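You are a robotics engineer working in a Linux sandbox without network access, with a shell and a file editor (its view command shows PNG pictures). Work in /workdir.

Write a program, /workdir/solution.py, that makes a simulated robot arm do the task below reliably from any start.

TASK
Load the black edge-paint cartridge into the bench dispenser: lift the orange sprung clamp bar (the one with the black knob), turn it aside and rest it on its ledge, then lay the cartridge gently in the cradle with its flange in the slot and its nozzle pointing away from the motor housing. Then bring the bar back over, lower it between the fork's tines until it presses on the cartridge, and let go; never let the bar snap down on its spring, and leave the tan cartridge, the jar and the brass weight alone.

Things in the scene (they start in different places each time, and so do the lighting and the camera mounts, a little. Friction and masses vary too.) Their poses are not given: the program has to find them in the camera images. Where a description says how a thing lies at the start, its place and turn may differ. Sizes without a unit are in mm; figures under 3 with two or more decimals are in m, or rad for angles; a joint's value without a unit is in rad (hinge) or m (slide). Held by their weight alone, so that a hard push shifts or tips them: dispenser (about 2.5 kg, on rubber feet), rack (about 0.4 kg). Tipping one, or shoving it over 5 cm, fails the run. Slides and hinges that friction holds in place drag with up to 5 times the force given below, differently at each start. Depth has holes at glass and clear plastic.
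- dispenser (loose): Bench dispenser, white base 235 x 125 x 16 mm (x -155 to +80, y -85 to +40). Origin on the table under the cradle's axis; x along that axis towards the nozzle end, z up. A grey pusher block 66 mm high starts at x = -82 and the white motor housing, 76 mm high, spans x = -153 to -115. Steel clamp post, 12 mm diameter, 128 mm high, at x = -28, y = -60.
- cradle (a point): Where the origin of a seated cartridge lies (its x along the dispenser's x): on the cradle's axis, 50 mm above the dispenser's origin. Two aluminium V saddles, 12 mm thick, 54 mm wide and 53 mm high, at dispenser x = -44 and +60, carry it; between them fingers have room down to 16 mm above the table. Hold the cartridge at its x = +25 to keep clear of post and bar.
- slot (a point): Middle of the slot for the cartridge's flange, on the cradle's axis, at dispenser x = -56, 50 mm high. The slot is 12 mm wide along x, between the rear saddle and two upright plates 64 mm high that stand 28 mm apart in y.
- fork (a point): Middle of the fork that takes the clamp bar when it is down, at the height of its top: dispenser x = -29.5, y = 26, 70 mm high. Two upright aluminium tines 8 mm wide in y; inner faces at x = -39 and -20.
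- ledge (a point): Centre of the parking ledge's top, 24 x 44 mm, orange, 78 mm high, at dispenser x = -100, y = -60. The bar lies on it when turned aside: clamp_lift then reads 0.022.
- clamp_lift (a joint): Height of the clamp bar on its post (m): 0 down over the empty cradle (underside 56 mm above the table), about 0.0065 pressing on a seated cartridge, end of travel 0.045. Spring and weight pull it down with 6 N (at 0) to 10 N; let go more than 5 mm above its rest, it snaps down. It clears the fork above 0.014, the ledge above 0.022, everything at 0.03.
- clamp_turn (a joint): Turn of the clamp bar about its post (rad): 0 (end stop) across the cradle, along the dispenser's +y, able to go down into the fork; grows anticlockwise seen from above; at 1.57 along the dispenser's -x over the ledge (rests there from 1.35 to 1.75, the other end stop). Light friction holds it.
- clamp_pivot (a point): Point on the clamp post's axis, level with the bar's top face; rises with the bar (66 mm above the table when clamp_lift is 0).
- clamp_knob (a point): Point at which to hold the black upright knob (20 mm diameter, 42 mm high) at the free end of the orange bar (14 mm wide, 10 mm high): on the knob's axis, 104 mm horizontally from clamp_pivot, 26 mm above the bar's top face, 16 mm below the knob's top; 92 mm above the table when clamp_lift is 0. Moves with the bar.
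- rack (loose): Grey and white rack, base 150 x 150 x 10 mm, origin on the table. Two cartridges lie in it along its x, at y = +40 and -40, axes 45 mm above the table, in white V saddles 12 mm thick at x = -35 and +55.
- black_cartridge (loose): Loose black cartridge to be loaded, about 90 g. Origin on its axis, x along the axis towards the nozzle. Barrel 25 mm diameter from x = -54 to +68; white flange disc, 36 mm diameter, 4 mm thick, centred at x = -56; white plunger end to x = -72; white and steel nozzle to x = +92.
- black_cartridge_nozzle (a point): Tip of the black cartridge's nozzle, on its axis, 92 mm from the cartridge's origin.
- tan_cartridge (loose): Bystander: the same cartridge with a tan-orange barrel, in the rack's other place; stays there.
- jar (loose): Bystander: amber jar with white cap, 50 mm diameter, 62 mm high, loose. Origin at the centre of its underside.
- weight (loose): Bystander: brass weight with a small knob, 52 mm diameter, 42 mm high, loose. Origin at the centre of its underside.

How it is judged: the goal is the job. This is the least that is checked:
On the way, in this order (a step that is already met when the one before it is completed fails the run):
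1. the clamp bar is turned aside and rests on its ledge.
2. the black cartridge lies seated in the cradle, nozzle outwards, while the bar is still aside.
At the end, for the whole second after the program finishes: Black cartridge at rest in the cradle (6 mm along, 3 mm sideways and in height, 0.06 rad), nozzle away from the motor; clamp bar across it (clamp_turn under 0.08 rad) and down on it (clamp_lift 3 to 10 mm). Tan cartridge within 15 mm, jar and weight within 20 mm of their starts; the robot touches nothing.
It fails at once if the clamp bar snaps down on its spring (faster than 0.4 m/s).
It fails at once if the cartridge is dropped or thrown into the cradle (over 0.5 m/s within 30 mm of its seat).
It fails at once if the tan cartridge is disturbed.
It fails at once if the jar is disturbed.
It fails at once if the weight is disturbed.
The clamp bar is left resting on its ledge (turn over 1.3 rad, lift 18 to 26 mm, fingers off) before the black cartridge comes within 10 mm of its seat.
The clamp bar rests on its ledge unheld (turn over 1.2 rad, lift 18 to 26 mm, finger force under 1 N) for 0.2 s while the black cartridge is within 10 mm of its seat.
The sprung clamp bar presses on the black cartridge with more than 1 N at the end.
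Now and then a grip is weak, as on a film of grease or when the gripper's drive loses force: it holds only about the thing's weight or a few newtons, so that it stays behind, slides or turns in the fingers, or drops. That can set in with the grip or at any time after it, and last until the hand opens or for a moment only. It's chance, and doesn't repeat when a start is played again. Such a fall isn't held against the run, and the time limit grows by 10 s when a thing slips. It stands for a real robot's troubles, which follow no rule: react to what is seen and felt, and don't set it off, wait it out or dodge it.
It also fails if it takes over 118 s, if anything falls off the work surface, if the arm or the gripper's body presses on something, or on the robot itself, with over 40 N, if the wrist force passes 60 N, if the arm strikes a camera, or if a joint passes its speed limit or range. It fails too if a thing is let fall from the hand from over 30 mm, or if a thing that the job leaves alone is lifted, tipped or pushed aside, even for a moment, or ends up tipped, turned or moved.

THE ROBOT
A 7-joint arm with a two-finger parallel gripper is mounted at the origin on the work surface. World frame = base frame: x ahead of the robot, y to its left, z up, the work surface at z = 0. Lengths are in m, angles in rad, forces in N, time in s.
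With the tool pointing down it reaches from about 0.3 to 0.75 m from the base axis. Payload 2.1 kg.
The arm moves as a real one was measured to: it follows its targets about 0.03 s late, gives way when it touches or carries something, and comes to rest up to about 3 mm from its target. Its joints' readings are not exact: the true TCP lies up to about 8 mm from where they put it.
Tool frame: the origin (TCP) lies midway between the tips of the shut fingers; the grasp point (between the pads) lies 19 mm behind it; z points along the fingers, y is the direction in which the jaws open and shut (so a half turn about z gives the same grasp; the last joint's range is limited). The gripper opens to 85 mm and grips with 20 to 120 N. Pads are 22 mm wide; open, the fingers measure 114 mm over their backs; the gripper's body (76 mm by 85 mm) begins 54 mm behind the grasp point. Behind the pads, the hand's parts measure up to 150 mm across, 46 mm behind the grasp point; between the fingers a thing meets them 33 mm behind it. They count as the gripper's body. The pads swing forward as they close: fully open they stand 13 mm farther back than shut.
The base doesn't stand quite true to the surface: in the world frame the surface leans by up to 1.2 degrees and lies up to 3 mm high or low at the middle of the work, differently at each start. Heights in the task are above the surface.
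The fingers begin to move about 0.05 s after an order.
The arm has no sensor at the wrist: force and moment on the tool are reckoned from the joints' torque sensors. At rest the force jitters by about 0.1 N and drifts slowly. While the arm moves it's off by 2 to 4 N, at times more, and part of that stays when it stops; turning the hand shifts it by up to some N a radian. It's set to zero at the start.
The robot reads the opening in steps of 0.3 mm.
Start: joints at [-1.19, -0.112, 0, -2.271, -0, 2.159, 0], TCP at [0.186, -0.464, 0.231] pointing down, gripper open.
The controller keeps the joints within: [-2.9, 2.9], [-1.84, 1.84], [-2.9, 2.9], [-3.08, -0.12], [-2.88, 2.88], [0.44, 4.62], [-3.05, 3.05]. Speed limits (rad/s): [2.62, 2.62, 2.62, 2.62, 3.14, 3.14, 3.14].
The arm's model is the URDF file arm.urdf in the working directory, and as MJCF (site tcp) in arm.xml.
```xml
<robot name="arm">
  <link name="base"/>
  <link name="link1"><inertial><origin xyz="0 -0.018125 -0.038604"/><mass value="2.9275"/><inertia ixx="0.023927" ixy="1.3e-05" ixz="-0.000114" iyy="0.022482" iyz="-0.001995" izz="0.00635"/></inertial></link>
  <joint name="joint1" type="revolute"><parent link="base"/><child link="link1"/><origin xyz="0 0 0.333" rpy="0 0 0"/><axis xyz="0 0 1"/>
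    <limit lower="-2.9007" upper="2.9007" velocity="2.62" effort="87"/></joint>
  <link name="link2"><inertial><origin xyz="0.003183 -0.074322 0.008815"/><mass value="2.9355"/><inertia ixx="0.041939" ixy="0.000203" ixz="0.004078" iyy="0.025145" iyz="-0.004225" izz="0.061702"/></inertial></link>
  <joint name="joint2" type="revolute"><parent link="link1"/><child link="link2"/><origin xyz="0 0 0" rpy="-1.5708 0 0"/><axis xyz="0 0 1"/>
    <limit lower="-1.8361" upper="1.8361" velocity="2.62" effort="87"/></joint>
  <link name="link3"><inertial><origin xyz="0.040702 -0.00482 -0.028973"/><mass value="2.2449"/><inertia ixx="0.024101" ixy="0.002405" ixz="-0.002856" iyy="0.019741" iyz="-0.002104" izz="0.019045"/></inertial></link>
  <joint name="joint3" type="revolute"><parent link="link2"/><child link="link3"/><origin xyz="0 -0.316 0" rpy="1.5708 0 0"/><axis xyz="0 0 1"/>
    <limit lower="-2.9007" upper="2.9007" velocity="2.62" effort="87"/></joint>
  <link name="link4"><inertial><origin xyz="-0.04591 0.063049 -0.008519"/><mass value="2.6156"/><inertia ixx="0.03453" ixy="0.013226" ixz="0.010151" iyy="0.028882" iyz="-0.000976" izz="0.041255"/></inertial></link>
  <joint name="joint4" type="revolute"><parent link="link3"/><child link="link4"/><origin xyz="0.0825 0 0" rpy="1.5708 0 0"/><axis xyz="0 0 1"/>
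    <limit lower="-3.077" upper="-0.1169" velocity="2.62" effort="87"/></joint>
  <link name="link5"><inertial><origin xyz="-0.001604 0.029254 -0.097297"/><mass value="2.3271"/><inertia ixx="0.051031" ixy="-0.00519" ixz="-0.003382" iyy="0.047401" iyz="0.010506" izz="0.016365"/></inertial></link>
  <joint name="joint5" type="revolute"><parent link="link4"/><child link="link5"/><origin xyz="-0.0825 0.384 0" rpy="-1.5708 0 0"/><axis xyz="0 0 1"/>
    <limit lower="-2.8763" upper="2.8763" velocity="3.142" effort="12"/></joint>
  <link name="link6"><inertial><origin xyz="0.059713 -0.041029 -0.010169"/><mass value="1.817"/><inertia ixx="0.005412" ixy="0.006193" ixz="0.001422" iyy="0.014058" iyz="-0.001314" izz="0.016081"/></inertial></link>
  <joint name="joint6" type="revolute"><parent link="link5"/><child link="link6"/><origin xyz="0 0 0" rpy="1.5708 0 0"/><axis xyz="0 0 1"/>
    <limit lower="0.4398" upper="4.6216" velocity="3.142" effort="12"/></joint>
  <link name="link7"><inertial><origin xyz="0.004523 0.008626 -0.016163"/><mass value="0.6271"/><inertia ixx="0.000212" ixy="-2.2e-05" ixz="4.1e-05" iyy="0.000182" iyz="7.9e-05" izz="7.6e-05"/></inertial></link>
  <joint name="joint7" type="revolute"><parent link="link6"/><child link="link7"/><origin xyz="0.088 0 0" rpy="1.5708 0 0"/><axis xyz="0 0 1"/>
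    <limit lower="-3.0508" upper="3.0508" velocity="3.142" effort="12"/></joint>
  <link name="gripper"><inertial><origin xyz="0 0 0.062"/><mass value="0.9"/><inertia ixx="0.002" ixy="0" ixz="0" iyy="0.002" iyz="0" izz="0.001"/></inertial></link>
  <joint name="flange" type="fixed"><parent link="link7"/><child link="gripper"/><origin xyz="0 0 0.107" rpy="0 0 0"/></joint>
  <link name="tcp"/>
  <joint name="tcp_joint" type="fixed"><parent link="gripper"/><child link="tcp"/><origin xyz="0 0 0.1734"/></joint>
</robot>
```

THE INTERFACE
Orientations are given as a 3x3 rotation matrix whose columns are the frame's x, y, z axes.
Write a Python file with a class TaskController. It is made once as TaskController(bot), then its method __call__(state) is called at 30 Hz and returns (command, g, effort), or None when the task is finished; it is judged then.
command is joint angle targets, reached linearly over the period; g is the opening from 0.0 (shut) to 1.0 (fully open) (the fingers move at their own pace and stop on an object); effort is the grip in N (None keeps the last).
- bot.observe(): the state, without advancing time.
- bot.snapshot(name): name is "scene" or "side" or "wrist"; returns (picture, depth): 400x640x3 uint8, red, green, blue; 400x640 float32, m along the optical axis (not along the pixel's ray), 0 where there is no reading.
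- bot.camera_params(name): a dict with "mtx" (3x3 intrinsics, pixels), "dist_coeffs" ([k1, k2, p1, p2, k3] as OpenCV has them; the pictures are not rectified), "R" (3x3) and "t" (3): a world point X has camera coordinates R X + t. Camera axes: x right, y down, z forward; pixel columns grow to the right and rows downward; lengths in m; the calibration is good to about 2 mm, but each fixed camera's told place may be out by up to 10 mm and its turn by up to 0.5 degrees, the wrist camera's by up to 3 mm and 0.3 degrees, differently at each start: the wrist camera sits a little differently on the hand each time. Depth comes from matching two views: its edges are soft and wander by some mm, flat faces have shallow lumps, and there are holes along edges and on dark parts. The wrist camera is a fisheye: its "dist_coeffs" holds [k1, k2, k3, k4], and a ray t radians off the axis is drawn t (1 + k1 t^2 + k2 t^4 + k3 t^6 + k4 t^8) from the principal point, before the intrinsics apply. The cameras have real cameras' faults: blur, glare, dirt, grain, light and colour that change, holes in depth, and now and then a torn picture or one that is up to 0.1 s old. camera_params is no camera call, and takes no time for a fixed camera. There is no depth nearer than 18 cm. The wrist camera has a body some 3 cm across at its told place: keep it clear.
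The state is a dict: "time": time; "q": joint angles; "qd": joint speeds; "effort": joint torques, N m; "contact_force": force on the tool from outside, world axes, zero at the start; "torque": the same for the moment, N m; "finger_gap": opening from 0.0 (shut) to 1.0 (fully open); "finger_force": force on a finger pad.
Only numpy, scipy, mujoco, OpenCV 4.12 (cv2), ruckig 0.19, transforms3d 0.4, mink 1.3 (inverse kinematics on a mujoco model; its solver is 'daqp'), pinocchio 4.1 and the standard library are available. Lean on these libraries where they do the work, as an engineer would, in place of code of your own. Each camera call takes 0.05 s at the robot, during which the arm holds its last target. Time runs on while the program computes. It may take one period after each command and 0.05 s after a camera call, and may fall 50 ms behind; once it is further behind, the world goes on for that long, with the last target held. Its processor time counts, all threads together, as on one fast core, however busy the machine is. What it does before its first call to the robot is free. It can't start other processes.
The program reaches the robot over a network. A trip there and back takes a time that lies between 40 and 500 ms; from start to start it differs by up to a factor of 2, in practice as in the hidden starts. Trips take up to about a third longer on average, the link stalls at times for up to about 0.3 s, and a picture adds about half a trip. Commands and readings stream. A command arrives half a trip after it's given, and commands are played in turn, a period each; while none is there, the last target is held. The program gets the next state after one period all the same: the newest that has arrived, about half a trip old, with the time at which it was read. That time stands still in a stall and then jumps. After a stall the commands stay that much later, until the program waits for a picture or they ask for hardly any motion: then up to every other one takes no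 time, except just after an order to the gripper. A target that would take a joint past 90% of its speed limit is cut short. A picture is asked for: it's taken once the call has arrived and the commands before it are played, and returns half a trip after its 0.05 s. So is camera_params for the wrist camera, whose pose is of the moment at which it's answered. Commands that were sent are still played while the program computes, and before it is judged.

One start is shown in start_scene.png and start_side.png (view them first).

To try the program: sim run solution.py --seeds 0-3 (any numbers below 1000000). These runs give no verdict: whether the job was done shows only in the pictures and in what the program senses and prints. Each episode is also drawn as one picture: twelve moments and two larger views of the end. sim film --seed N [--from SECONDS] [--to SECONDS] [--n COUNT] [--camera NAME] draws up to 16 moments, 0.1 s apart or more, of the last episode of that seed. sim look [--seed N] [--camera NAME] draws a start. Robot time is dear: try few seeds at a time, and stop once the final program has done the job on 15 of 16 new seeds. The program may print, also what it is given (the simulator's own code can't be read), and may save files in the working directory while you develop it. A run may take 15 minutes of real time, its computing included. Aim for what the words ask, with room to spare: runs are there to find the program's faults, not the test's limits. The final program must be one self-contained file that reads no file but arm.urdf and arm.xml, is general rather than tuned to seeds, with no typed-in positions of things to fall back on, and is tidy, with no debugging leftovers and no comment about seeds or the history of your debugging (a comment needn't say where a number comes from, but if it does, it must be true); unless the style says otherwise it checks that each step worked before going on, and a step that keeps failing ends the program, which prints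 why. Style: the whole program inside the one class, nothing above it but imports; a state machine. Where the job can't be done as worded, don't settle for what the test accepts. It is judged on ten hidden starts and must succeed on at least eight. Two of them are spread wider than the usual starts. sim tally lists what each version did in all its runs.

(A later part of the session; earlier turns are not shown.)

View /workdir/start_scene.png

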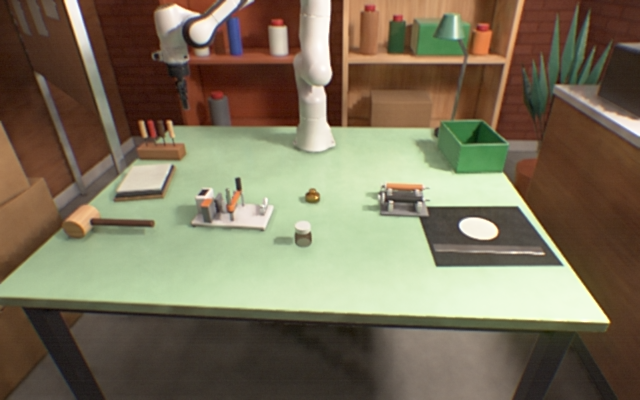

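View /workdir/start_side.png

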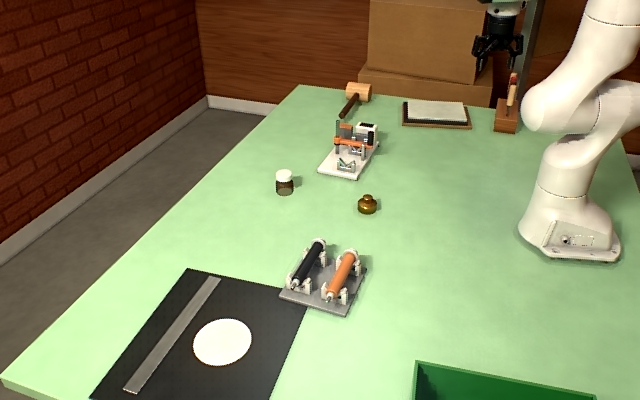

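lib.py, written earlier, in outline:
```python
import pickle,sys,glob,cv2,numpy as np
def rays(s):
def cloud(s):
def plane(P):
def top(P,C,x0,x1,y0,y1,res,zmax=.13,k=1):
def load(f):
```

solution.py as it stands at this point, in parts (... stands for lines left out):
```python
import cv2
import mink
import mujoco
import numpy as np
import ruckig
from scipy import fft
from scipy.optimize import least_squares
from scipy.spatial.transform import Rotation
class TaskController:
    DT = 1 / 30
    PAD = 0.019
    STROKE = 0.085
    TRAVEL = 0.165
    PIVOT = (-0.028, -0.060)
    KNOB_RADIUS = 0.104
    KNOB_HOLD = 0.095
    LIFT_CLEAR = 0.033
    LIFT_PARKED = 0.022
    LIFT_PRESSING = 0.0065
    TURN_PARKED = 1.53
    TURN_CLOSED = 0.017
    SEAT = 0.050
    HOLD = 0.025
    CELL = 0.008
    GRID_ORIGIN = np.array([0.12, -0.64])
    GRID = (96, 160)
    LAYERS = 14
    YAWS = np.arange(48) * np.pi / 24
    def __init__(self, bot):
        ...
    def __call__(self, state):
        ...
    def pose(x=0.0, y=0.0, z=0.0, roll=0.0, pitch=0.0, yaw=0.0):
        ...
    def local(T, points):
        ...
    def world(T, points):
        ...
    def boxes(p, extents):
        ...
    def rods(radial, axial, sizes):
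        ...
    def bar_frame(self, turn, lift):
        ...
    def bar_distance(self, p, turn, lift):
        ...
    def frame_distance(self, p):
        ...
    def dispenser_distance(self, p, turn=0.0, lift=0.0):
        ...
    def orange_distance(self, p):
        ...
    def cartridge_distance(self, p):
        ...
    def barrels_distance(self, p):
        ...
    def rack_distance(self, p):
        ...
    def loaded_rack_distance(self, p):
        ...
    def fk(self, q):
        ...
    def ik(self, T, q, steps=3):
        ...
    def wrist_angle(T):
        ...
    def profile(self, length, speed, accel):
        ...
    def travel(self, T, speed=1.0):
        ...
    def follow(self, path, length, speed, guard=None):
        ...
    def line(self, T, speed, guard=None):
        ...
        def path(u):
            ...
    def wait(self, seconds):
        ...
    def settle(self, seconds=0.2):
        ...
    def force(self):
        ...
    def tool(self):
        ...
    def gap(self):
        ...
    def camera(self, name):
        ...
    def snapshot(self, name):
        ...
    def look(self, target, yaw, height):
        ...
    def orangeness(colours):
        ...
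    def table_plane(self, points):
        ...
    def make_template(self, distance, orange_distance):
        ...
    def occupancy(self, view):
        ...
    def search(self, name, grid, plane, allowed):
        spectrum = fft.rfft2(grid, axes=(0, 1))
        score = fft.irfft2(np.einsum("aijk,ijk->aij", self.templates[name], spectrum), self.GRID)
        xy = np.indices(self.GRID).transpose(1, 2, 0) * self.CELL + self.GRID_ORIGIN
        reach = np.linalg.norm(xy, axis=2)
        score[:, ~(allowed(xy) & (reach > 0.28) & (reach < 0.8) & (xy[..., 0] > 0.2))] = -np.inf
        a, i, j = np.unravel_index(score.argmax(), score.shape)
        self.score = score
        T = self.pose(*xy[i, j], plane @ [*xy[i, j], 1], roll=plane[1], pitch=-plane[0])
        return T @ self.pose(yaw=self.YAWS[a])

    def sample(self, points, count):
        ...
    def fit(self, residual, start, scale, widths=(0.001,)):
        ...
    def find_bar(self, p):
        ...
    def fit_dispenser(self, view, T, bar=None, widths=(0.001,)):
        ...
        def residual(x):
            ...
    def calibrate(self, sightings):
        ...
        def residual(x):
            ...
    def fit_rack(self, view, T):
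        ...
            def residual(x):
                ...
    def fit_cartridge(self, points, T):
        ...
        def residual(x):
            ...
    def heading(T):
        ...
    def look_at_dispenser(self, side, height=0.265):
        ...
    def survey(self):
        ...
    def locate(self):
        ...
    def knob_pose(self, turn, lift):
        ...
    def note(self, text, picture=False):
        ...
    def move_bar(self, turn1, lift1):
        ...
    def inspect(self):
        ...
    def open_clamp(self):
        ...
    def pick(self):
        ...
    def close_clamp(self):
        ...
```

```bash
cd /workdir; cp solution.py v1.py; cat > solution.py <<'E'
import collections

import cv2
import mink
import mujoco
import numpy as np
import ruckig
from scipy import fft, ndimage
from scipy.optimize import least_squares, minimize
from scipy.spatial.transform import Rotation


class TaskController:
    """Loads the black cartridge into the dispenser.

    A state machine. Each state is a generator that yields once per control period and
    returns the next state, or None to finish:

        survey -> locate -> open_clamp -> inspect -> find -> pick -> place -> inspect
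               -> close_clamp -> inspect

    `inspect` looks at the dispenser and chooses the step that is still needed, so a step
    that went wrong is done again from wherever the things have ended up.

    Poses are 4x4 matrices. Shapes are signed distance functions with their sizes in mm;
    all other lengths are in m.
    """

    DT = 1 / 30
    MAX_TRIES = 5

    PAD = 0.019              # grasp point behind the TCP
    STROKE = 0.085
    GRIP = 60.0
    AJAR = 0.58              # opening for going round the knob or the barrel
    TRAVEL = 0.147           # TCP height above the surface that clears the post

    PIVOT = (-0.028, -0.060)
    KNOB_RADIUS = 0.104      # pivot to knob
    KNOB_HOLD = 0.096        # height of the grasp point with the bar right down
    LIFT_CLEAR = 0.038       # as commanded: the arm gives some 5 mm under the spring
    LIFT_PARKED = 0.022
    LIFT_PRESSING = 0.0065
    TURN_PARKED = 1.55
    TURN_CLOSED = 0.015
    SEAT = 0.050             # height of the cradle's axis
    HOLD = 0.025             # place along the cartridge at which it is held

    # Voxel grid over the arm's reach, for the coarse search.
    CELL = 0.008
    LAYER = 0.010
    LAYERS = 14
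    GRID = (96, 160)
    GRID_ORIGIN = np.array([0.12, -0.64])
    YAWS = np.arange(48) * np.pi / 24

    class Failure(Exception):
        """The job cannot go on."""

    def __init__(self, bot):
        self.bot = bot
        self.model = mujoco.MjModel.from_xml_path("arm.xml")
        self.data = mujoco.MjData(self.model)
        self.config = mink.Configuration(self.model)
        self.tool_task = mink.FrameTask("tcp", "site", 1.0, 0.5)
        self.elbow_task = mink.PostureTask(self.model, [0, 0, 5e-3, 0, 0, 0, 0])
        self.elbow_task.set_target(np.zeros(7))
        self.limits = [mink.ConfigurationLimit(self.model, min_distance_from_limits=0.04)]
        self.rng = np.random.default_rng(0)
        self.templates = {
            "dispenser": self.make_template(self.dispenser_distance, self.orange_distance),
            "rack": self.make_template(self.rack_distance, self.racked_distance)}

        self.cameras = {}
        self.mount = None            # wrist camera in the tool frame
        self.joint_offset = np.zeros(7)
        self.dispenser = None
        self.bar = (0.0, 0.0)        # turn and lift
        self.last_seen = None        # where to begin looking for the cartridge
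        self.cartridge = None
        self.obstacles = None        # points around the cartridge
        self.held = None             # cartridge in the tool frame

        self.sensed = None
        self.q = None
        self.opening = 1.0
        self.tries = collections.Counter()
        self.state = self.survey()

    def __call__(self, state):
        self.sensed = state
        if self.q is None:
            self.q = np.array(state["q"], float)
        while self.state is not None:
            try:
                next(self.state)
                return self.q, self.opening, self.GRIP
            except StopIteration as end:
                self.state = end.value() if end.value else None
            except self.Failure as why:
                self.report(f"giving up: {why}")
                self.state = None
        return None

    def report(self, text):
        print(f"{self.sensed['time']:6.1f} s  {text}")

    def attempt(self, step):
        self.tries[step] += 1
        if self.tries[step] > self.MAX_TRIES:
            raise self.Failure(f"could not {step} in {self.MAX_TRIES} tries")

    # ------------------------------------------------------------------ states

    def survey(self):
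        """Find the dispenser and the rack roughly, with the fixed cameras."""
        self.attempt("find the dispenser")
        yield
        self.camera("wrist")
        grid = sum(self.occupancy(self.snapshot(name)) for name in ("scene", "side"))
        level = np.zeros(3)
        self.dispenser = self.search("dispenser", grid, level, lambda xy: True)
        centre = self.world(self.dispenser, [-0.04, -0.02, 0])[:2]
        rack = self.search("rack", grid, level, lambda xy: np.linalg.norm(xy - centre, axis=2) > 0.15)
        self.last_seen = self.world(rack, [0, 0, 0.04])
        return self.locate

    def locate(self):
        """Measure the dispenser from three hand poses, and calibrate the hand from them."""
        sightings = []
        for side, distance in ((-np.pi / 2, 0.36), (0, 0.265), (-np.pi / 2, 0.265)):
            view = yield from self.look_at_dispenser(side, distance)
            if not self.track_dispenser(view):
                self.report("the dispenser does not show properly in the wrist camera")
                return self.survey
            sightings.append((view["q"], np.linalg.inv(view["pose"]) @ self.dispenser))
        self.calibrate(sightings)
        return self.open_clamp

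    def inspect(self):
        """See how the bar and the cradle stand, and choose the next step."""
        self.opening = 1.0
        view = yield from self.look_at_dispenser(0, 0.265)
        if not self.track_dispenser(view):
            self.attempt("see the dispenser")
            return self.inspect
        turn, lift = self.bar
        parked = turn > 1.38 and abs(lift - self.LIFT_PARKED) < 0.0035
        closed = turn < 0.07 and 0.003 < lift < 0.010
        seated = False
        if self.tries["seat the cartridge"]:
            seated = self.is_seated(self.find_cartridge(view))
            if not seated:
                seated = self.is_seated(self.find_cartridge(self.snapshot("wrist")))
        self.report(f"bar at {turn:.3f} rad, {lift * 1000:.1f} mm; cartridge {'' if seated else 'not '}seated")
        if seated and closed:
            self.report("done")
            return None
        if seated:
            return self.close_clamp
        return self.find if parked else self.open_clamp

    def open_clamp(self):
        self.attempt("park the bar")
        yield from self.move_bar(self.TURN_PARKED, self.LIFT_PARKED)
        return self.inspect

    def close_clamp(self):
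        self.attempt("close the clamp")
        # A bar left lying on one of the tines is aimed further from that tine.
        turn, lift = self.bar
        on_tine = turn < 0.15 and lift > 0.010
        nudge = 0.012 * np.sign(self.TURN_CLOSED - turn) if on_tine else 0.0
        yield from self.move_bar(self.TURN_CLOSED + nudge, self.LIFT_PRESSING)
        return self.inspect

    def find(self):
        """Find the cartridge where it was last seen, or failing that, further around."""
        self.attempt("find the cartridge")
        self.opening = 1.0
        view = yield from self.look(self.last_seen, self.bearing(self.last_seen), 0.29)
        cartridge = self.find_cartridge(view)
        if cartridge is None:
            self.report("the cartridge is not in sight: searching")
            yield from self.sweep()
            return self.find
        self.last_seen = cartridge[:3, 3]
        if self.is_seated(cartridge):
            return self.inspect
        if not self.in_full_view(view, cartridge):
            return self.find
        if self.tries["seat the cartridge"]:
            # It has fallen, and may still be rolling.
            yield from self.wait(0.3)
            before, view = cartridge, self.snapshot("wrist")
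            cartridge = self.find_cartridge(view)
            if cartridge is None or np.linalg.norm(cartridge[:3, 3] - before[:3, 3]) > 0.004:
                return self.find
        points = view["points"][view["smooth"]]
        self.obstacles = points[self.cartridge_distance(self.local(cartridge, points)) > 0.005]
        self.cartridge = cartridge
        self.tries["find the cartridge"] = 0
        return self.pick

    def pick(self):
        """Grip the cartridge, raise it a little to see that it comes along, then lift it out."""
        self.attempt("pick up the cartridge")
        grasp = self.plan_grasp()
        self.held = np.linalg.inv(grasp) @ self.cartridge
        self.opening = self.AJAR
        yield from self.travel(self.above(grasp @ self.pose(z=-0.05)))
        yield from self.line(grasp @ self.pose(z=-0.05), 0.2)
        resting = self.force()[2]
        reached = yield from self.line(grasp, 0.08, guard=lambda: self.force()[2] > resting + 8)
        if reached and (yield from self.grip(0.020, 0.027)):
            resting = self.force()[2]
            yield from self.line(self.pose(z=0.018) @ grasp, 0.06)
            yield from self.wait(0.2)
            seen = self.measure_held(self.snapshot("wrist"))
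            if self.holding(0.020) and (seen is None or self.slip(seen) < 0.008):
                yield from self.line(self.above(grasp), 0.15)
                return self.place
            self.report("the cartridge slipped as it was raised")
            if self.holding(0.020):
                yield from self.set_down(grasp, resting + 2, 0.02)
        else:
            self.report("no proper grip on the cartridge")
        yield from self.release()
        return self.find

    def place(self):
        """Carry the cartridge over the cradle, see how it sits in the hand, and lay it in."""
        self.attempt("seat the cartridge")
        self.tries["pick up the cartridge"] = 0
        seat = self.dispenser @ self.pose(z=self.SEAT)
        for _ in self.travel(self.above(seat @ np.linalg.inv(self.held)), 0.75):
            self.note_whereabouts()
            yield
        hover = self.pose(z=0.045)
        for tries_left in (3, 2, 1, 0):
            # From on high first: a cartridge that has swung in the fingers hangs low.
            seen = yield from self.check_held()
            if self.holding(0.020):
                self.held = seen
                yield from self.line(hover @ seat @ np.linalg.inv(self.held), 0.12)
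                seen = yield from self.check_held()
            if not self.holding(0.020):
                self.report("the cartridge fell from the hand")
                break
            steady, self.held = self.slip(seen) < 0.005, seen
            target = seat @ np.linalg.inv(self.held)
            if steady or not tries_left:
                loaded = self.force()[2]
                yield from self.line(self.pose(z=0.028) @ target, 0.08)
                yield from self.set_down(target, loaded + 1.5, 0.025)
                if self.tool()[2, 3] - target[2, 3] < 0.004 or not tries_left:
                    break
                self.report("the cartridge stopped short of its seat")
                yield from self.line(hover @ target, 0.08)
        self.note_whereabouts()
        fell = not self.holding(0.020)
        yield from self.release()
        return self.find if fell else self.inspect

    # ------------------------------------------------------------------ handling

    def move_bar(self, end_turn, end_lift):
        """Lift the bar by its knob, turn it, and let go only once it rests on something."""
        turn, lift = self.bar
        facing = min((-np.pi / 2, np.pi / 2), key=lambda f: self.wrist_strain(turn, end_turn, f))

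        def knob(turn, lift):
            return self.knob_pose(turn, lift, facing)

        self.opening = self.AJAR
        yield from self.travel(self.above(knob(turn, lift)))
        resting = self.force()[2]
        reached = yield from self.line(knob(turn, lift), 0.1, guard=lambda: self.force()[2] > resting + 8)
        if not (reached and (yield from self.grip(0.015, 0.023))):
            self.report("no proper grip on the knob")
            yield from self.release()
            return
        row = self.knob_row(self.snapshot("wrist"))
        unloaded = self.force()

        def carrying():
            return self.holding(0.015) and self.force()[2] < unloaded[2] - 3.5

        def hindered():
            return not carrying() or np.linalg.norm((self.force() - unloaded)[:2]) > 20

        def swing(u):
            nonlocal turn
            turn = self.bar[0] + u * (end_turn - self.bar[0])
            return knob(turn, self.LIFT_CLEAR)

        yield from self.line(knob(turn, self.LIFT_CLEAR), 0.05)
        yield from self.wait(0.2)
        slid = row - self.knob_row(self.snapshot("wrist")) > 6
        turned = False
        if carrying() and not slid:
            turned = yield from self.follow(swing, self.KNOB_RADIUS * abs(end_turn - turn), 0.07, hindered)
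            yield from self.settle()
        if not (turned and carrying()):
            self.report("the bar did not come along with the hand")
        level = unloaded[2] - 2.0
        if self.gap() > 0.015 and self.force()[2] < level:
            target = knob(turn, end_lift if turned else 0.0)
            if not (yield from self.set_down(target, level, 0.025 if turned else 0.015)):
                if not (yield from self.set_down(knob(turn, 0.0), level, 0.015)):
                    raise self.Failure("the bar finds nothing to rest on")
        yield from self.release()

    def knob_pose(self, turn, lift, facing):
        return self.dispenser @ self.bar_frame(turn, lift) @ self.pose(
            0, self.KNOB_RADIUS, self.KNOB_HOLD - self.PAD, roll=np.pi, yaw=facing)

    def wrist_strain(self, turn, end_turn, facing):
        """Cost of a hand facing for a turn of the bar: the last joint has to stay in range."""
        angles = np.unwrap([self.wrist_angle(self.knob_pose(t, 0, facing)) for t in (turn, end_turn)])
        return max(abs(angles).max(), 2.85) + 0.01 * (facing > 0)

    def plan_grasp(self):
        """The grasp nearest the usual one that keeps the hand out of the surroundings."""
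        near = self.obstacles[np.linalg.norm(self.obstacles - self.cartridge[:3, 3], axis=1) < 0.17][::3]
        options = []
        for along in (self.HOLD, 0.015, 0.035, 0.005):
            for roll in (0, 0.25, -0.25):
                for back in (0, 0.005, 0.010):
                    T = self.cartridge @ self.pose(along, roll=np.pi + roll) @ self.pose(z=self.PAD - back)
                    x, y, z = self.local(T, near).T * 1000
                    x_, y_ = abs(x), abs(y)
                    hits = (((x_ < 14) & (y_ > 13) & (y_ < 43) & (z < 2))
                            | ((x_ < 22) & (y_ < 68) & (z < -38))
                            | ((x_ < 45) & (y_ < 78) & (z < -60))
                            | ((x > -105) & (x < 0) & (y_ < 45) & (z < -120)))
                    odd = 800 * abs(along - self.HOLD) + 60 * abs(roll) + 1500 * back
                    options.append((hits.sum() + odd, T))
        return min(options, key=lambda option: option[0])[1]

    def grip(self, narrowest, widest):
        """Close the fingers; tell whether they hold something of the right width firmly."""
        yield from self.wait(0.15)
        self.opening = 0.0
        yield from self.settle(0.6)
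        for _ in range(30):
            if self.holding(narrowest) and self.sensed["finger_force"] > 0.5 * self.GRIP:
                return self.gap() < widest
            yield
        return False

    def holding(self, narrowest):
        return self.gap() > narrowest

    def set_down(self, T, level, speed):
        """Lower to T and a little beyond, until the upward force on the hand passes `level`."""
        for depth in (0.002, 0.004, 0.006, 0.008):
            yield from self.line(self.pose(z=-depth) @ T, speed, guard=lambda: self.force()[2] > level + 5)
            yield from self.settle()
            if self.force()[2] > level:
                return True
        return False

    def release(self):
        self.opening = self.AJAR
        yield from self.wait(0.6)
        clear = self.fk(self.q) @ self.pose(z=-0.04)
        yield from self.line(clear, 0.15)
        yield from self.line(self.above(clear), 0.25)

    def note_whereabouts(self):
        if self.holding(0.020):
            self.last_seen = np.r_[(self.tool() @ self.held)[:2, 3], self.dispenser[2, 3] + 0.04]

    def check_held(self):
        """The cartridge's pose in the hand: as seen now, or as last known if it doesn't show."""
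        yield from self.wait(0.2)
        seen = self.measure_held(self.snapshot("wrist"))
        self.note_whereabouts()
        if seen is None:
            return self.held
        if self.slip(seen) > 0.005:
            self.report(f"the cartridge has moved {self.slip(seen) * 1000:.0f} mm in the hand")
            return seen
        # Only the place along the axis is sharper in the picture than it was known before.
        return self.held @ self.pose(self.local(self.held, seen[:3, 3])[0])

    def slip(self, seen):
        """How far the flange is from where it should be in the hand."""
        flange = [-0.054, 0, 0]
        return np.linalg.norm(self.world(seen, flange) - self.world(self.held, flange))

    def is_seated(self, cartridge):
        if cartridge is None:
            return False
        T = np.linalg.inv(self.dispenser @ self.pose(z=self.SEAT)) @ cartridge
        return bool((abs(T[:3, 3]) < [0.0055, 0.0025, 0.0025]).all() and T[0, 0] > np.cos(0.04))

    def sweep(self):
        """Look from high up, nearest places first, until the cartridge shows."""
        places = [np.array([r * np.cos(a), r * np.sin(a), self.last_seen[2]])
                  for r in (0.36, 0.54, 0.72) for a in (-0.6, 0, 0.6)]
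        places.sort(key=lambda place: np.linalg.norm(place - self.last_seen))
        for place in [self.last_seen] + places:
            view = yield from self.look(place, self.bearing(place), 0.43)
            cartridge = self.find_cartridge(view)
            if cartridge is not None:
                self.last_seen = cartridge[:3, 3]
                return
        raise self.Failure("the black cartridge is nowhere to be seen")

    # ------------------------------------------------------------------ motion

    def fk(self, q):
        self.data.qpos[:] = q + self.joint_offset
        mujoco.mj_kinematics(self.model, self.data)
        T = np.eye(4)
        T[:3, :3], T[:3, 3] = self.data.site_xmat[0].reshape(3, 3), self.data.site_xpos[0]
        return T

    def ik(self, T, q, steps=3):
        self.config.update(q + self.joint_offset)
        self.tool_task.set_target(mink.SE3.from_matrix(T))
        for _ in range(steps):
            v = mink.solve_ik(self.config, [self.tool_task, self.elbow_task], 1.0, "daqp", 1e-6,
                              limits=self.limits)
            self.config.integrate_inplace(v, min(1.0, 0.4 / max(abs(v).max(), 1e-9)))
        return self.config.q - self.joint_offset

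    def wrist_angle(self, T):
        """About what the last joint reads with the tool pointing down at T."""
        return (self.bearing(T[:3, 3]) - self.bearing(T[:3, 0]) + np.pi) % (2 * np.pi) - np.pi

    def above(self, T):
        return self.pose(z=max(0.0, self.dispenser[2, 3] + self.TRAVEL - T[2, 3])) @ T

    def profile(self, length, speed, acceleration):
        """Fractions of a path, one per period, from rest to rest."""
        length = max(length, 1e-6)
        request, motion = ruckig.InputParameter(1), ruckig.Trajectory(1)
        request.current_position, request.target_position = [0.0], [length]
        request.max_velocity, request.max_acceleration = [speed], [acceleration]
        request.max_jerk = [8 * acceleration]
        ruckig.Ruckig(1).calculate(request, motion)
        count = max(1, int(np.ceil(motion.duration / self.DT)))
        return [motion.at_time(motion.duration * (i + 1) / count)[0][0] / length for i in range(count)]

    def travel(self, T, pace=1.0):
        """Move in joint space, between poses that are above everything."""
        guess = np.array([self.bearing(T[:3, 3]), 0.2, 0, -2.0, 0, 2.2, np.clip(self.wrist_angle(T), -2.95, 2.95)])
        start, goal = self.q, self.ik(T, guess, 25)
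        if np.linalg.norm(self.fk(goal)[:3, 3] - T[:3, 3]) > 0.02:
            raise self.Failure(f"{T[:3, 3].round(2)} is out of reach")
        length = np.max(abs(goal - start) / [0.9, 0.9, 0.9, 1.1, 1.5, 1.5, 2.0])
        for u in self.profile(length, pace, 2.5 * pace):
            self.q = start + u * (goal - start)
            yield

    def follow(self, path, length, speed, guard=None):
        """Move the tool along path(0..1); return False if the guard stopped it."""
        for u in self.profile(length, speed, max(0.2, 4 * speed)):
            if guard and guard():
                return False
            self.q = self.ik(path(u), self.q)
            yield
        return True

    def line(self, T, speed, guard=None):
        start = self.fk(self.q)
        shift = T[:3, 3] - start[:3, 3]
        turn = Rotation.from_matrix(start[:3, :3].T @ T[:3, :3]).as_rotvec()

        def path(u):
            P = start.copy()
            P[:3, :3] = start[:3, :3] @ Rotation.from_rotvec(u * turn).as_matrix()
            P[:3, 3] += u * shift
            return P
        length = max(np.linalg.norm(shift), 0.2 * np.linalg.norm(turn))
        if length < 0.0003:
            return True
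        return (yield from self.follow(path, length, speed, guard))

    def wait(self, seconds):
        for _ in range(round(seconds / self.DT)):
            yield

    def settle(self, seconds=0.2):
        """Hold still, then read a state from after all the commands have been played."""
        yield from self.wait(seconds)
        self.bot.camera_params("wrist")    # answered only once the queue of commands is empty
        self.sensed = self.bot.observe()

    def force(self):
        return np.array(self.sensed["contact_force"])

    def tool(self):
        return self.fk(np.array(self.sensed["q"]))

    def gap(self):
        return self.sensed["finger_gap"] * self.STROKE

    # ------------------------------------------------------------------ cameras

    def camera(self, name):
        if name not in self.cameras:
            params = self.bot.camera_params(name)
            K, D = np.array(params["mtx"], float), np.array(params["dist_coeffs"], float)
            T = np.eye(4)
            T[:3, :3], T[:3, 3] = params["R"], params["t"]
            T = np.linalg.inv(T)
            pixels = np.dstack(np.meshgrid(np.arange(640.0), np.arange(400.0))).reshape(-1, 1, 2)
            if name == "wrist":
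                self.mount = np.linalg.inv(self.fk(np.array(self.bot.observe()["q"]))) @ T
                rays = cv2.fisheye.undistortPoints(pixels, K, D)
            else:
                rays = cv2.undistortPoints(pixels, K, D)
            self.cameras[name] = {"K": K, "D": D, "pose": T,
                                  "rays": np.c_[rays.reshape(-1, 2), np.ones(len(rays))]}
        return self.cameras[name]

    def snapshot(self, name):
        """A picture with its points in the world; the arm has to be at rest."""
        camera = self.camera(name)
        picture, depth = self.bot.snapshot(name)
        self.sensed = self.bot.observe()
        T = self.tool() @ self.mount if name == "wrist" else camera["pose"]
        valid, kernel = depth > 0, np.ones((3, 3), np.uint8)
        step = cv2.dilate(depth, kernel) - cv2.erode(np.where(valid, depth, np.float32(9)), kernel)
        return {"picture": picture, "pose": T, "q": np.array(self.sensed["q"]),
                "points": self.world(T, camera["rays"][valid.ravel()] * depth[valid][:, None]),
                "colours": cv2.blur(picture, (3, 3))[valid].astype(np.float32),
                "smooth": step[valid] < 0.005}

    def project(self, p):
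        """Pixel rows and columns of points given in the wrist camera's frame."""
        K, D = self.cameras["wrist"]["K"], self.cameras["wrist"]["D"]
        radius = np.hypot(p[..., 0], p[..., 1]) + 1e-9
        angle = np.arctan2(radius, p[..., 2])
        scale = angle * np.polyval([*D[::-1], 1], angle ** 2) / radius
        return K[1, 1] * scale * p[..., 1] + K[1, 2], K[0, 0] * scale * p[..., 0] + K[0, 2]

    def look(self, target, yaw, height):
        """Take a wrist picture from `height` above the target, with the fingers out of the way."""
        T = self.pose(roll=np.pi, yaw=yaw)
        camera = T @ self.mount
        ray = camera[:3, :3] @ [0, -0.13, 1]
        T[:3, 3] = target - camera[:3, 3] + ray / ray[2] * height
        yield from self.travel(self.above(T))
        yield from self.wait(0.25)
        return self.snapshot("wrist")

    def look_at_dispenser(self, side, height):
        centre = self.world(self.dispenser, [-0.04, -0.02, 0.05])
        return (yield from self.look(centre, self.bearing(self.dispenser[:3, 0]) + side, height))

    def in_full_view(self, view, cartridge):
        rows, columns = self.project(self.local(view["pose"], self.world(cartridge, [[-0.07, 0, 0], [0.075, 0, 0]])))
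        return bool(rows.min() > 5 and rows.max() < 285 and columns.min() > 20 and columns.max() < 620)

    @staticmethod
    def orangeness(colours):
        r, g, b = np.moveaxis(np.asarray(colours, np.float32), -1, 0)
        return (2 * r - g - b) / (r + g + b + 30)

    # ------------------------------------------------------------------ coarse search

    @staticmethod
    def table_plane(points):
        """Coefficients of the surface, z = a x + b y + c."""
        p = points[::7]
        reach = np.hypot(p[:, 0], p[:, 1])
        p = p[(reach > 0.2) & (reach < 0.9) & (p[:, 0] > 0.1) & (abs(p[:, 2]) < 0.04)]
        if len(p) < 100:
            return np.zeros(3)
        A = np.c_[p[:, :2], np.ones(len(p))]
        plane = np.array([0, 0, np.median(p[:, 2])])
        for band in (0.012, 0.007, 0.004, 0.003):
            near = abs(p[:, 2] - A @ plane) < band
            plane = np.linalg.lstsq(A[near], p[near, 2], rcond=None)[0]
        return plane

    def heights(self, points):
        plane = self.table_plane(points)
        return points[:, 2] - points[:, :2] @ plane[:2] - plane[2]

    def make_template(self, distance, orange_distance):
        """Spectra, one per yaw, of the votes that occupied voxels give to a shape."""
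        cells = np.arange(-24, 25)
        x, y, z = np.meshgrid(cells * self.CELL, cells * self.CELL, np.arange(self.LAYERS) * self.LAYER,
                              indexing="ij")
        points = np.stack([x, y, z], -1).reshape(-1, 3)
        spectra = []
        for yaw in self.YAWS:
            p = self.local(self.pose(yaw=yaw), points)
            d = distance(p).reshape(x.shape)
            outline = d[..., 0]
            around = outline < 0.025
            votes = np.where(abs(d) < 0.0075, 1.0, -0.3 * around[..., None])
            votes[..., 0] = -1.5 * (outline < -0.003)
            votes[..., 1] = np.where(outline < 0, 0.3 * votes[..., 1], -0.2 * around)
            orange = 4.0 * (orange_distance(p).reshape(x.shape).min(2) < 0.008)
            kernel = np.zeros((*self.GRID, self.LAYERS + 1), np.float32)
            kernel[np.ix_(-cells, -cells)] = np.dstack([votes, orange])
            spectra.append(fft.rfft2(kernel, axes=(0, 1)))
        return np.array(spectra)

    def occupancy(self, view):
        """Occupied voxels by height above the surface; the last layer marks orange things."""
        points = view["points"]
        height = self.heights(points)
        index = np.rint(np.c_[(points[:, :2] - self.GRID_ORIGIN) / self.CELL, height / self.LAYER]).astype(int)
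        inside = ((index >= 0) & (index < (*self.GRID, self.LAYERS))).all(1)
        grid = np.zeros((*self.GRID, self.LAYERS + 1), np.float32)
        grid[tuple(index[inside].T)] = 1
        orange = inside & (height > 0.03) & (self.orangeness(view["colours"]) > 0.22)
        grid[index[orange, 0], index[orange, 1], -1] = 1
        return grid

    def search(self, name, grid, plane, allowed):
        """The pose on the surface, within reach, at which a template gets the most votes."""
        spectrum = fft.rfft2(grid, axes=(0, 1))
        votes = fft.irfft2(np.einsum("aijk,ijk->aij", self.templates[name], spectrum), self.GRID)
        xy = np.indices(self.GRID).transpose(1, 2, 0) * self.CELL + self.GRID_ORIGIN
        reach = np.linalg.norm(xy, axis=2)
        votes[:, ~(allowed(xy) & (reach > 0.28) & (reach < 0.8) & (xy[..., 0] > 0.2))] = -np.inf
        a, i, j = np.unravel_index(votes.argmax(), votes.shape)
        T = self.pose(*xy[i, j], plane @ [*xy[i, j], 1], roll=plane[1], pitch=-plane[0])
        return T @ self.pose(yaw=self.YAWS[a])

    # ------------------------------------------------------------------ fine measurement

    def sample(self, points, count):
        return points[self.rng.choice(len(points), min(count, len(points)), replace=False)]

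    @staticmethod
    def fit(residual, x, scale, widths):
        for width in widths:
            x = least_squares(residual, x, loss="cauchy", f_scale=width, x_scale=scale,
                              ftol=3e-4, xtol=1e-4, max_nfev=25).x
        return x

    def track_dispenser(self, view):
        """Update the dispenser's pose and the bar's place; tell whether the view bore them out."""
        best = self.fit_dispenser(view, self.dispenser)
        if best[0] < 0.85:
            centre = self.dispenser[:2, 3]
            guess = self.search("dispenser", self.occupancy(view), self.table_plane(view["points"]),
                                lambda xy: np.linalg.norm(xy - centre, axis=2) < 0.15)
            guess = self.fit_dispenser(view, guess)[1]
            best = max(best, self.fit_dispenser(view, guess), key=lambda found: found[0])
        if best[0] < 0.6:
            return False
        _, self.dispenser, self.bar = best
        return True

    def fit_dispenser(self, view, T):
        """Fit the dispenser to the depth points: share of points explained, pose, (turn, lift)."""
        p = self.local(T, view["points"][::2])
        p = p[(abs(p[:, 0] + 0.0375) < 0.14) & (abs(p[:, 1] + 0.015) < 0.095)]
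        if self.tries["seat the cartridge"]:
            p = p[(np.hypot(p[:, 1], p[:, 2] - self.SEAT) > 0.019) | (p[:, 0] < -0.078)]
        high = self.sample(p[p[:, 2] > 0.025], 2400)
        if len(high) < 500:
            return 0.0, T, self.bar
        p = np.r_[high, self.sample(p[p[:, 2] <= 0.025], 800)]

        top = high[high[:, 2] > 0.055][:1000]
        fixed = np.minimum(abs(self.frame_distance(top)), 0.004)
        places = [(turn, lift) for turn in np.arange(0, 1.76, 0.06) for lift in (0, 0.007, 0.014, 0.022)]
        bar = min(places, key=lambda place: np.minimum(abs(self.bar_distance(top, *place)), fixed).sum())

        def residual(x):
            r = self.local(self.pose(*x[:6]), p)
            return np.minimum(self.dispenser_distance(r, *x[6:]), r[:, 2])
        x = self.fit(residual, np.r_[np.zeros(6), bar], [1, 1, 1, 10, 10, 10, 10, 1], (0.004, 0.001))
        return np.mean(abs(residual(x)[:len(high)]) < 0.002), T @ self.pose(*x[:6]), tuple(x[6:])

    def calibrate(self, sightings):
        """Find the small joint and camera-mount errors that make all the sightings agree."""
        centre = np.array([-0.04, -0.02, 0.06])
        spread = np.r_[[0.003] * 7, [0.002] * 3, [0.003] * 3]

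        def residual(x):
            mount = self.mount @ self.pose(*x[7:13])
            back = np.linalg.inv(self.dispenser @ self.pose(*x[13:]))
            terms = [x[:13] / spread]
            for q, seen in sightings:
                E = back @ self.fk(q + x[:7]) @ mount @ seen
                terms += [(self.world(E, centre) - centre) / 0.0004,
                          Rotation.from_matrix(E[:3, :3]).as_rotvec() / [0.002, 0.002, 0.005]]
            return np.concatenate(terms)
        x = least_squares(residual, np.zeros(19)).x
        self.joint_offset = self.joint_offset + x[:7]
        self.mount = self.mount @ self.pose(*x[7:13])
        self.dispenser = self.dispenser @ self.pose(*x[13:])

    def find_cartridge(self, view):
        """The black cartridge's pose, however it lies (x along it, z upward), or None."""
        points, colours = view["points"], view["colours"]
        height, brightness = self.heights(points), colours.mean(1)
        on_table = abs(height) < 0.004
        loose = (height > 0.015) & (height < 0.12)
        if on_table.sum() < 1000:
            return None
        dim = 0.7 * np.percentile(brightness[on_table][::5], 75)
        p = self.local(self.dispenser, points[loose])
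        loose[loose] = self.dispenser_distance(p, *self.bar) > 0.0025
        points, colours = points[loose], colours[loose]
        dark = (brightness[loose] < dim) & (abs(self.orangeness(colours)) < 0.2) & view["smooth"][loose]
        spots = np.unique(np.rint(points[dark] / 0.003), axis=0) * 0.003
        for _ in range(3):
            if len(spots) < 40:
                break
            T, on_rod = self.find_rod(spots)
            spots = spots[~on_rod]
            T = self.fit_cartridge(points, T)
            if T is not None and self.looks_right(self.local(T, points), colours, dim):
                return T
        return None

    def find_rod(self, spots):
        """RANSAC for the barrel's visible top; gives a rough pose and the spots on it."""
        a, b = spots[self.rng.integers(len(spots), size=(2, 300))]
        axes = (b - a) / (np.linalg.norm(b - a, axis=1, keepdims=True) + 1e-9)
        offsets = spots[None] - (a + b)[:, None] / 2
        along = np.einsum("ijk,ik->ij", offsets, axes)
        inliers = ((offsets ** 2).sum(2) - along ** 2 < 0.015 ** 2) & (abs(along) < 0.1)
        on_rod = inliers[inliers.sum(1).argmax()]
        centre = spots[on_rod].mean(0)
        axis = np.linalg.svd(spots[on_rod] - centre, full_matrices=False)[2][0]
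        T = self.pose(*centre, pitch=-np.arcsin(np.clip(axis[2], -1, 1)), yaw=self.bearing(axis))
        return T @ self.pose(z=-0.009), on_rod

    def fit_cartridge(self, points, T):
        """Fit the barrel's axis, then which way round and where along it, then everything."""
        def moved(x):
            return self.pose(*x[:3], 0, *x[3:])

        def upper_side(T):
            p = self.local(T, points)
            radial = np.hypot(p[:, 1], p[:, 2])
            keep = (abs(p[:, 0]) < 0.13) & (radial < 0.022) & ((p[:, 2] > 0.004) | (radial < 0.009))
            return self.sample(p[keep], 2000)

        def residual(x):
            return self.cartridge_distance(self.local(moved(x), p))

        p = upper_side(T)
        p = p[abs(p[:, 0]) < 0.045]
        if len(p) < 60:
            return None
        x = self.fit(lambda x: residual(np.r_[0, x]), np.zeros(4), [1, 1, 10, 10], (0.003,))
        T = T @ moved(np.r_[0, x])
        p = upper_side(T)
        if len(p) < 60:
            return None
        starts = [np.array([shift, 0, 0, 0, yaw]) for shift in np.arange(-0.04, 0.041, 0.002) for yaw in (0, np.pi)]
        start = min(starts, key=lambda x: np.minimum(abs(residual(x)), 0.003).sum())
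        return T @ moved(self.fit(residual, start, [1, 1, 1, 10, 10], (0.001,)))

    def looks_right(self, p, colours, dim):
        """A dark barrel that is not tan, seen over most of its length, with a flange."""
        radial = np.hypot(p[:, 1], p[:, 2])
        barrel = (abs(radial - 0.0125) < 0.002) & (p[:, 0] > -0.052) & (p[:, 0] < 0.068)
        flange = (abs(radial - 0.018) < 0.0025) & (abs(p[:, 0] + 0.056) < 0.004) & (p[:, 2] > 0.005)
        covered = (np.histogram(p[barrel, 0], 12, (-0.052, 0.068))[0] > 8).sum()
        if covered < 7 or flange.sum() < 10:
            return False
        colour = np.median(colours[barrel], axis=0)
        return bool(colour.mean() < dim and self.orangeness(colour) < 0.2)

    def measure_held(self, view):
        """The held cartridge's pose in the tool frame, or None if it doesn't show.

        It is too near for depth, so the barrel's outline is matched in the picture. Between
        flat pads it can only slide along the tool's x and z and pitch about the grasp point.
        """
        grey = cv2.GaussianBlur(view["picture"].mean(2, dtype=np.float32), (0, 0), 1.2)
        grasp = np.array([0, 0, -self.PAD])
        stations = np.linspace(-0.050, self.local(self.held, grasp)[0] - 0.025, 8)

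        def poses(x):
            T = np.tile(np.eye(4), (len(x), 1, 1))
            T[:, :3, :3] = Rotation.from_euler("y", x[:, 3:] / 80).as_matrix()
            T[:, :3, 3] = grasp - T[:, :3, :3] @ grasp + x[:, :3] / 1000
            return T @ self.held

        def contrast(x, gap):
            """Brightness just outside less just inside: at the barrel's sides, and at the flange."""
            T = np.linalg.inv(self.mount) @ poses(x)
            axis, origin = T[:, None, :3, 0], T[:, None, :3, 3]
            eye = -(origin * axis).sum(2, keepdims=True)
            up = -origin - eye * axis
            distance = np.linalg.norm(up, axis=2, keepdims=True)
            up, lean = up / distance, 0.0125 / distance
            side = np.cross(axis, up)
            normals = np.concatenate([lean * up + sign * np.sqrt(1 - lean ** 2) * side for sign in (1, -1)], 1)
            normals = np.repeat(normals, len(stations), 1)
            sides = origin + np.tile(stations, 2)[:, None] * axis + 0.0125 * normals
            arc = np.linspace(-0.5, 0.5, 5)[:, None]
            # From behind the flange its rim hides the barrel's end.
            rim = origin - 0.054 * axis + np.where(eye < -0.054, 0.018, 0.0125) * (np.cos(arc) * up + np.sin(arc) * side)

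            def across(p, step):
                outer, inner = (ndimage.map_coordinates(grey, self.project(p + s * step), order=1, mode="nearest")
                                for s in (1, -1))
                return (outer - inner).mean(1)
            return across(sides, gap * normals), across(rim, -gap * axis)

        def score(x, gap):
            sides, rim = contrast(x, gap)
            return np.sqrt(np.maximum(sides, 0)) + np.sqrt(np.maximum(rim, 0)) - 0.01 * np.linalg.norm(x, axis=1)

        # Slides in mm; the pitch as mm at 80 mm from the grasp point.
        grid = np.mgrid[-30:31:2, 0:1, -9:22:3, -18:79:3].reshape(4, -1).T.astype(float)
        x = grid[score(grid, 0.0013).argmax()]
        x = minimize(lambda x: -score(x[None], 0.0006)[0] + 0.05 * x[1] ** 2 + 0.02 * x[2] ** 2 * (abs(x[2]) < 0), x, method="Nelder-Mead",
                     options={"initial_simplex": np.r_[[x], x + np.diag([1, 1, 2, 2])], "xatol": 0.15, "fatol": 0.02}).x
        sides, rim = contrast(x[None], 0.0013)
        self.dbg = (x.round(1), sides.round(), rim.round(), np.median(grey))
        return poses(x[None])[0] if min(sides[0], rim[0]) > 0.1 * np.median(grey) else None

    def knob_row(self, view):
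        """Picture row at which the held knob meets the orange bar; it falls as the knob slides down."""
        row, column = self.project(self.local(self.mount, np.array([-0.010, 0, self.KNOB_HOLD - self.PAD - 0.066])))
        row, column = int(row), int(column)
        r, g, b = view["picture"][row - 45:row + 15, column - 10:column + 11].mean(1).T
        red = ndimage.gaussian_filter1d((r - g) / (r + g + b + 30), 1.0)
        return row - 45 + np.flatnonzero(red >= (red.max() + np.median(red[-8:])) / 2)[-1]

    # ------------------------------------------------------------------ geometry

    @staticmethod
    def pose(x=0.0, y=0.0, z=0.0, roll=0.0, pitch=0.0, yaw=0.0):
        T = np.eye(4)
        T[:3, :3] = Rotation.from_euler("xyz", [roll, pitch, yaw]).as_matrix()
        T[:3, 3] = x, y, z
        return T

    @staticmethod
    def local(T, points):
        return (points - T[:3, 3]) @ T[:3, :3]

    @staticmethod
    def world(T, points):
        return np.asarray(points) @ T[:3, :3].T + T[:3, 3]

    @staticmethod
    def bearing(vector):
        return np.arctan2(vector[1], vector[0])

    @staticmethod
    def boxes(p, extents):
        """Distance to boxes (x0, x1, y0, y1, z0, z1)."""
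        nearest = np.inf
        x, y, z = p.T
        for x0, x1, y0, y1, z0, z1 in np.array(extents) / 1000:
            a, b, c = np.maximum(x0 - x, x - x1), np.maximum(y0 - y, y - y1), np.maximum(z0 - z, z - z1)
            outside = np.sqrt(np.maximum(a, 0) ** 2 + np.maximum(b, 0) ** 2 + np.maximum(c, 0) ** 2)
            nearest = np.minimum(nearest, outside + np.minimum(np.maximum(np.maximum(a, b), c), 0))
        return nearest

    @staticmethod
    def rods(radial, axial, sizes):
        """Distance to coaxial cylinders (radius, start, end)."""
        nearest = np.inf
        for radius, start, end in np.array(sizes) / 1000:
            a, b = radial - radius, np.maximum(start - axial, axial - end)
            outside = np.sqrt(np.maximum(a, 0) ** 2 + np.maximum(b, 0) ** 2)
            nearest = np.minimum(nearest, outside + np.minimum(np.maximum(a, b), 0))
        return nearest

    @staticmethod
    def above_vee(y, z):
        """Distance above a saddle's V, from its lowest point."""
        return (z - 0.9 * abs(y)) / np.hypot(1, 0.9)

    def bar_frame(self, turn, lift):
        return self.pose(*self.PIVOT, lift, yaw=turn)

    def bar_distance(self, p, turn, lift):
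        p = self.local(self.bar_frame(turn, lift), p)
        x, y, z = p.T
        bar = self.boxes(p, [(-7, 7, 0, 112, 56, 66)])
        hub = self.rods(np.hypot(x, y), z, [(12, 54, 74)])
        knob = self.rods(np.hypot(x, y - self.KNOB_RADIUS), z, [(10, 66, 108)])
        return np.min([bar, hub, knob], axis=0)

    def frame_distance(self, p):
        """The dispenser without its bar."""
        x, y, z = p.T
        blocks = self.boxes(p, [
            (-155, 80, -85, 40, -20, 16),                                 # base
            (-153, -115, -32, 32, 0, 76),                                 # motor housing
            (-112, -88, -82, -38, 0, 78),                                 # ledge
            (-94, -82, -22, 22, 0, 66),                                   # pusher
            (-115, -94, 11, 17, 31, 37), (-115, -94, -17, -11, 31, 37),   # its rods
            (-68, -62, 14, 26, 0, 64), (-68, -62, -26, -14, 0, 64),       # slot plates
            (-45, -39, 22, 30, 0, 70), (-20, -12, 22, 30, 0, 70)])        # tines
        saddles = np.maximum(self.boxes(p, [(-50, -38, -27, 27, 0, 53), (54, 66, -27, 27, 0, 53)]),
                             self.above_vee(y, z - 0.033))
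        post = self.rods(np.hypot(x - self.PIVOT[0], y - self.PIVOT[1]), z, [(6, 0, 128)])
        return np.min([blocks, saddles, post], axis=0)

    def dispenser_distance(self, p, turn=0.0, lift=0.0):
        return np.minimum(self.frame_distance(p), self.bar_distance(p, turn, lift))

    def orange_distance(self, p):
        """The ledge's top and the lowered bar."""
        return self.boxes(p, [(-112, -88, -82, -38, 70, 78), (-35, -21, -72, 50, 56, 66)])

    def cartridge_distance(self, p):
        return self.rods(np.hypot(p[:, 1], p[:, 2]), p[:, 0], [
            (12.5, -54, 68), (18, -58, -54), (6, -69, -58), (11, -72, -68), (6, 68, 75), (2, 75, 92)])

    def racked_distance(self, p):
        """Both cartridges in the rack."""
        return self.cartridge_distance(np.c_[p[:, 0], abs(p[:, 1]) - 0.04, p[:, 2] - 0.045])

    def rack_distance(self, p):
        p = np.c_[p[:, 0], abs(p[:, 1]), p[:, 2]]
        base = self.boxes(p, [(-75, 75, -75, 75, -20, 10)])
        saddles = np.maximum(self.boxes(p, [(-41, -29, 13, 67, 0, 48), (49, 61, 13, 67, 0, 48)]),
                             self.above_vee(p[:, 1] - 0.04, p[:, 2] - 0.028))
        return np.min([base, saddles, self.racked_distance(p)], axis=0)
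E
cat >> lib.py <<'E'
class Replay:
    def __init__(s,t): s.t=t;t.bot=s
    def use(s,f):
        S,L,c=load(f);t=s.t;t.cameras={}
        for k,v in c.items():
            t.cameras[k]=dict(v,rays=rays(dict(name=k,cp=dict(mtx=v['K'],dist_coeffs=v['D']))))
        s.L=L;return S
    def view(s,sh):
        s.sh=sh;t=s.t;t.mount=sh['mount'];t.joint_offset=sh['off'];t.dispenser=sh['dispenser'];return t.snapshot(sh['name'])
    def snapshot(s,n): return s.sh['picture'],s.sh['depth']
    def observe(s): return dict(q=s.sh['q'],time=s.sh['t'],finger_gap=s.sh['gap']/.085)
E
cat > t2.py <<'E'
from lib import *
import time
from solution import TaskController as T
t=T(None);R=Replay(t)
for f in sorted(glob.glob('data/r_1799214465*')):
    S=R.use(f)
    for i,s in enumerate(S):
        v=R.view(s);t0=time.time();t.tries['seat the cartridge']=int(i>=14)
        if i in (5,6,7,15,16,17): print(i,'row',t.knob_row(v))
        if i in (8,14,18): print(i,t.fit_dispenser(v,t.dispenser)[::2],t.track_dispenser(v),time.time()-t0)
        if i in (8,9,14,18):
            t0=time.time();c=t.find_cartridge(v)
            print(i,None if c is None else ((np.linalg.inv(t.dispenser)@c)[:3,[0,3]].T.ravel(),t.in_full_view(v,c),t.is_seated(c)),time.time()-t0)
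            if i==9:
                t.cartridge=c;P=v['points'][v['smooth']];t.obstacles=P[t.cartridge_distance(t.local(c,P))>.005];g=t.plan_grasp();t.held=np.linalg.inv(g)@c;print(t.held[:3].ravel())
        if i in (11,12,13): h=t.measure_held(v);print(i,t.dbg,t.slip(h),time.time()-t0)
E
OMP_NUM_THREADS=1 python t2.py
```

```text
5 row 246
6 row 245
7 row 245
8 (np.float64(0.9454166666666667), (np.float64(1.5175533884045944), np.float64(0.02152877224723494))) True 0.24606633186340332
8 None 0.02791595458984375
9 (array([ 0.9245, -0.3811, -0.0011,  0.3034,  0.2227,  0.0443]), True, False) 0.09325385093688965
[ 1.    -0.     0.    -0.025 -0.    -1.     0.    -0.    -0.    -0.    -1.    -0.019]
11 (array([ 0.9, -1.1,  8.9,  0.6]), array([19.], dtype=float32), array([60.], dtype=float32), np.float32(86.49229)) 0.009646727972362103 0.10717391967773438
12 (array([ 1.1, -0. ,  0.7,  2.9]), array([46.], dtype=float32), array([52.], dtype=float32), np.float32(101.505844)) 0.003807399889252024 0.10587406158447266
13 (array([0.8, 0. , 2.5, 0.4]), array([59.], dtype=float32), array([63.], dtype=float32), np.float32(97.268524)) 0.0029282811141815696 0.11651277542114258
14 (np.float64(0.9358333333333333), (np.float64(1.518408152705321), np.float64(0.021516012851277147))) True 0.22479033470153809
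14 (array([ 1.    ,  0.0022,  0.0039,  0.0013, -0.0003,  0.05  ]), False, True) 0.07462620735168457
15 row 248
16 row 248
17 row 248
18 (np.float64(0.9345833333333333), (np.float64(0.001594617309449152), np.float64(0.006044994721484694))) True 0.2443256378173828
18 (array([ 1.    , -0.0021,  0.0054,  0.001 , -0.0006,  0.0498]), False, True) 0.08633112907409668
5 row 250
6 row 249
7 row 248
8 (np.float64(0.9533333333333334), (np.float64(1.513676615234069), np.float64(0.02141135858617062))) True 0.2416400909423828
8 None 0.06461024284362793
9 (array([ 0.9944, -0.1059,  0.0014,  0.2905, -0.0305,  0.0436]), True, False) 0.08645105361938477
[ 1.     0.    -0.    -0.025 -0.    -1.     0.     0.    -0.    -0.    -1.    -0.019]
11 (array([ 1.2, -0.6,  4.3,  4. ]), array([23.], dtype=float32), array([121.], dtype=float32), np.float32(91.62291)) 0.00834217472700451 0.10255837440490723
12 (array([ 1.1, -0. ,  2.3,  4.5]), array([41.], dtype=float32), array([102.], dtype=float32), np.float32(108.116135)) 0.00690398614311606 0.12984061241149902
13 (array([0.8, 0.1, 1.1, 2.5]), array([88.], dtype=float32), array([109.], dtype=float32), np.float32(135.24664)) 0.003643025163469576 0.09575128555297852
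14 (np.float64(0.9325), (np.float64(1.5157522706006705), np.float64(0.021333934720190205))) True 0.2273557186126709
14 (array([ 1.    , -0.0012,  0.0033,  0.0011, -0.0004,  0.0499]), False, True) 0.08948826789855957
15 row 250
16 row 250
17 row 251
18 (np.float64(0.9379166666666666), (np.float64(0.006706081914949698), np.float64(0.00584771467361254))) True 0.24378633499145508
18 (array([ 1.    , -0.0017,  0.0029,  0.0007, -0.0005,  0.0499]), False, True) 0.09420561790466309
```

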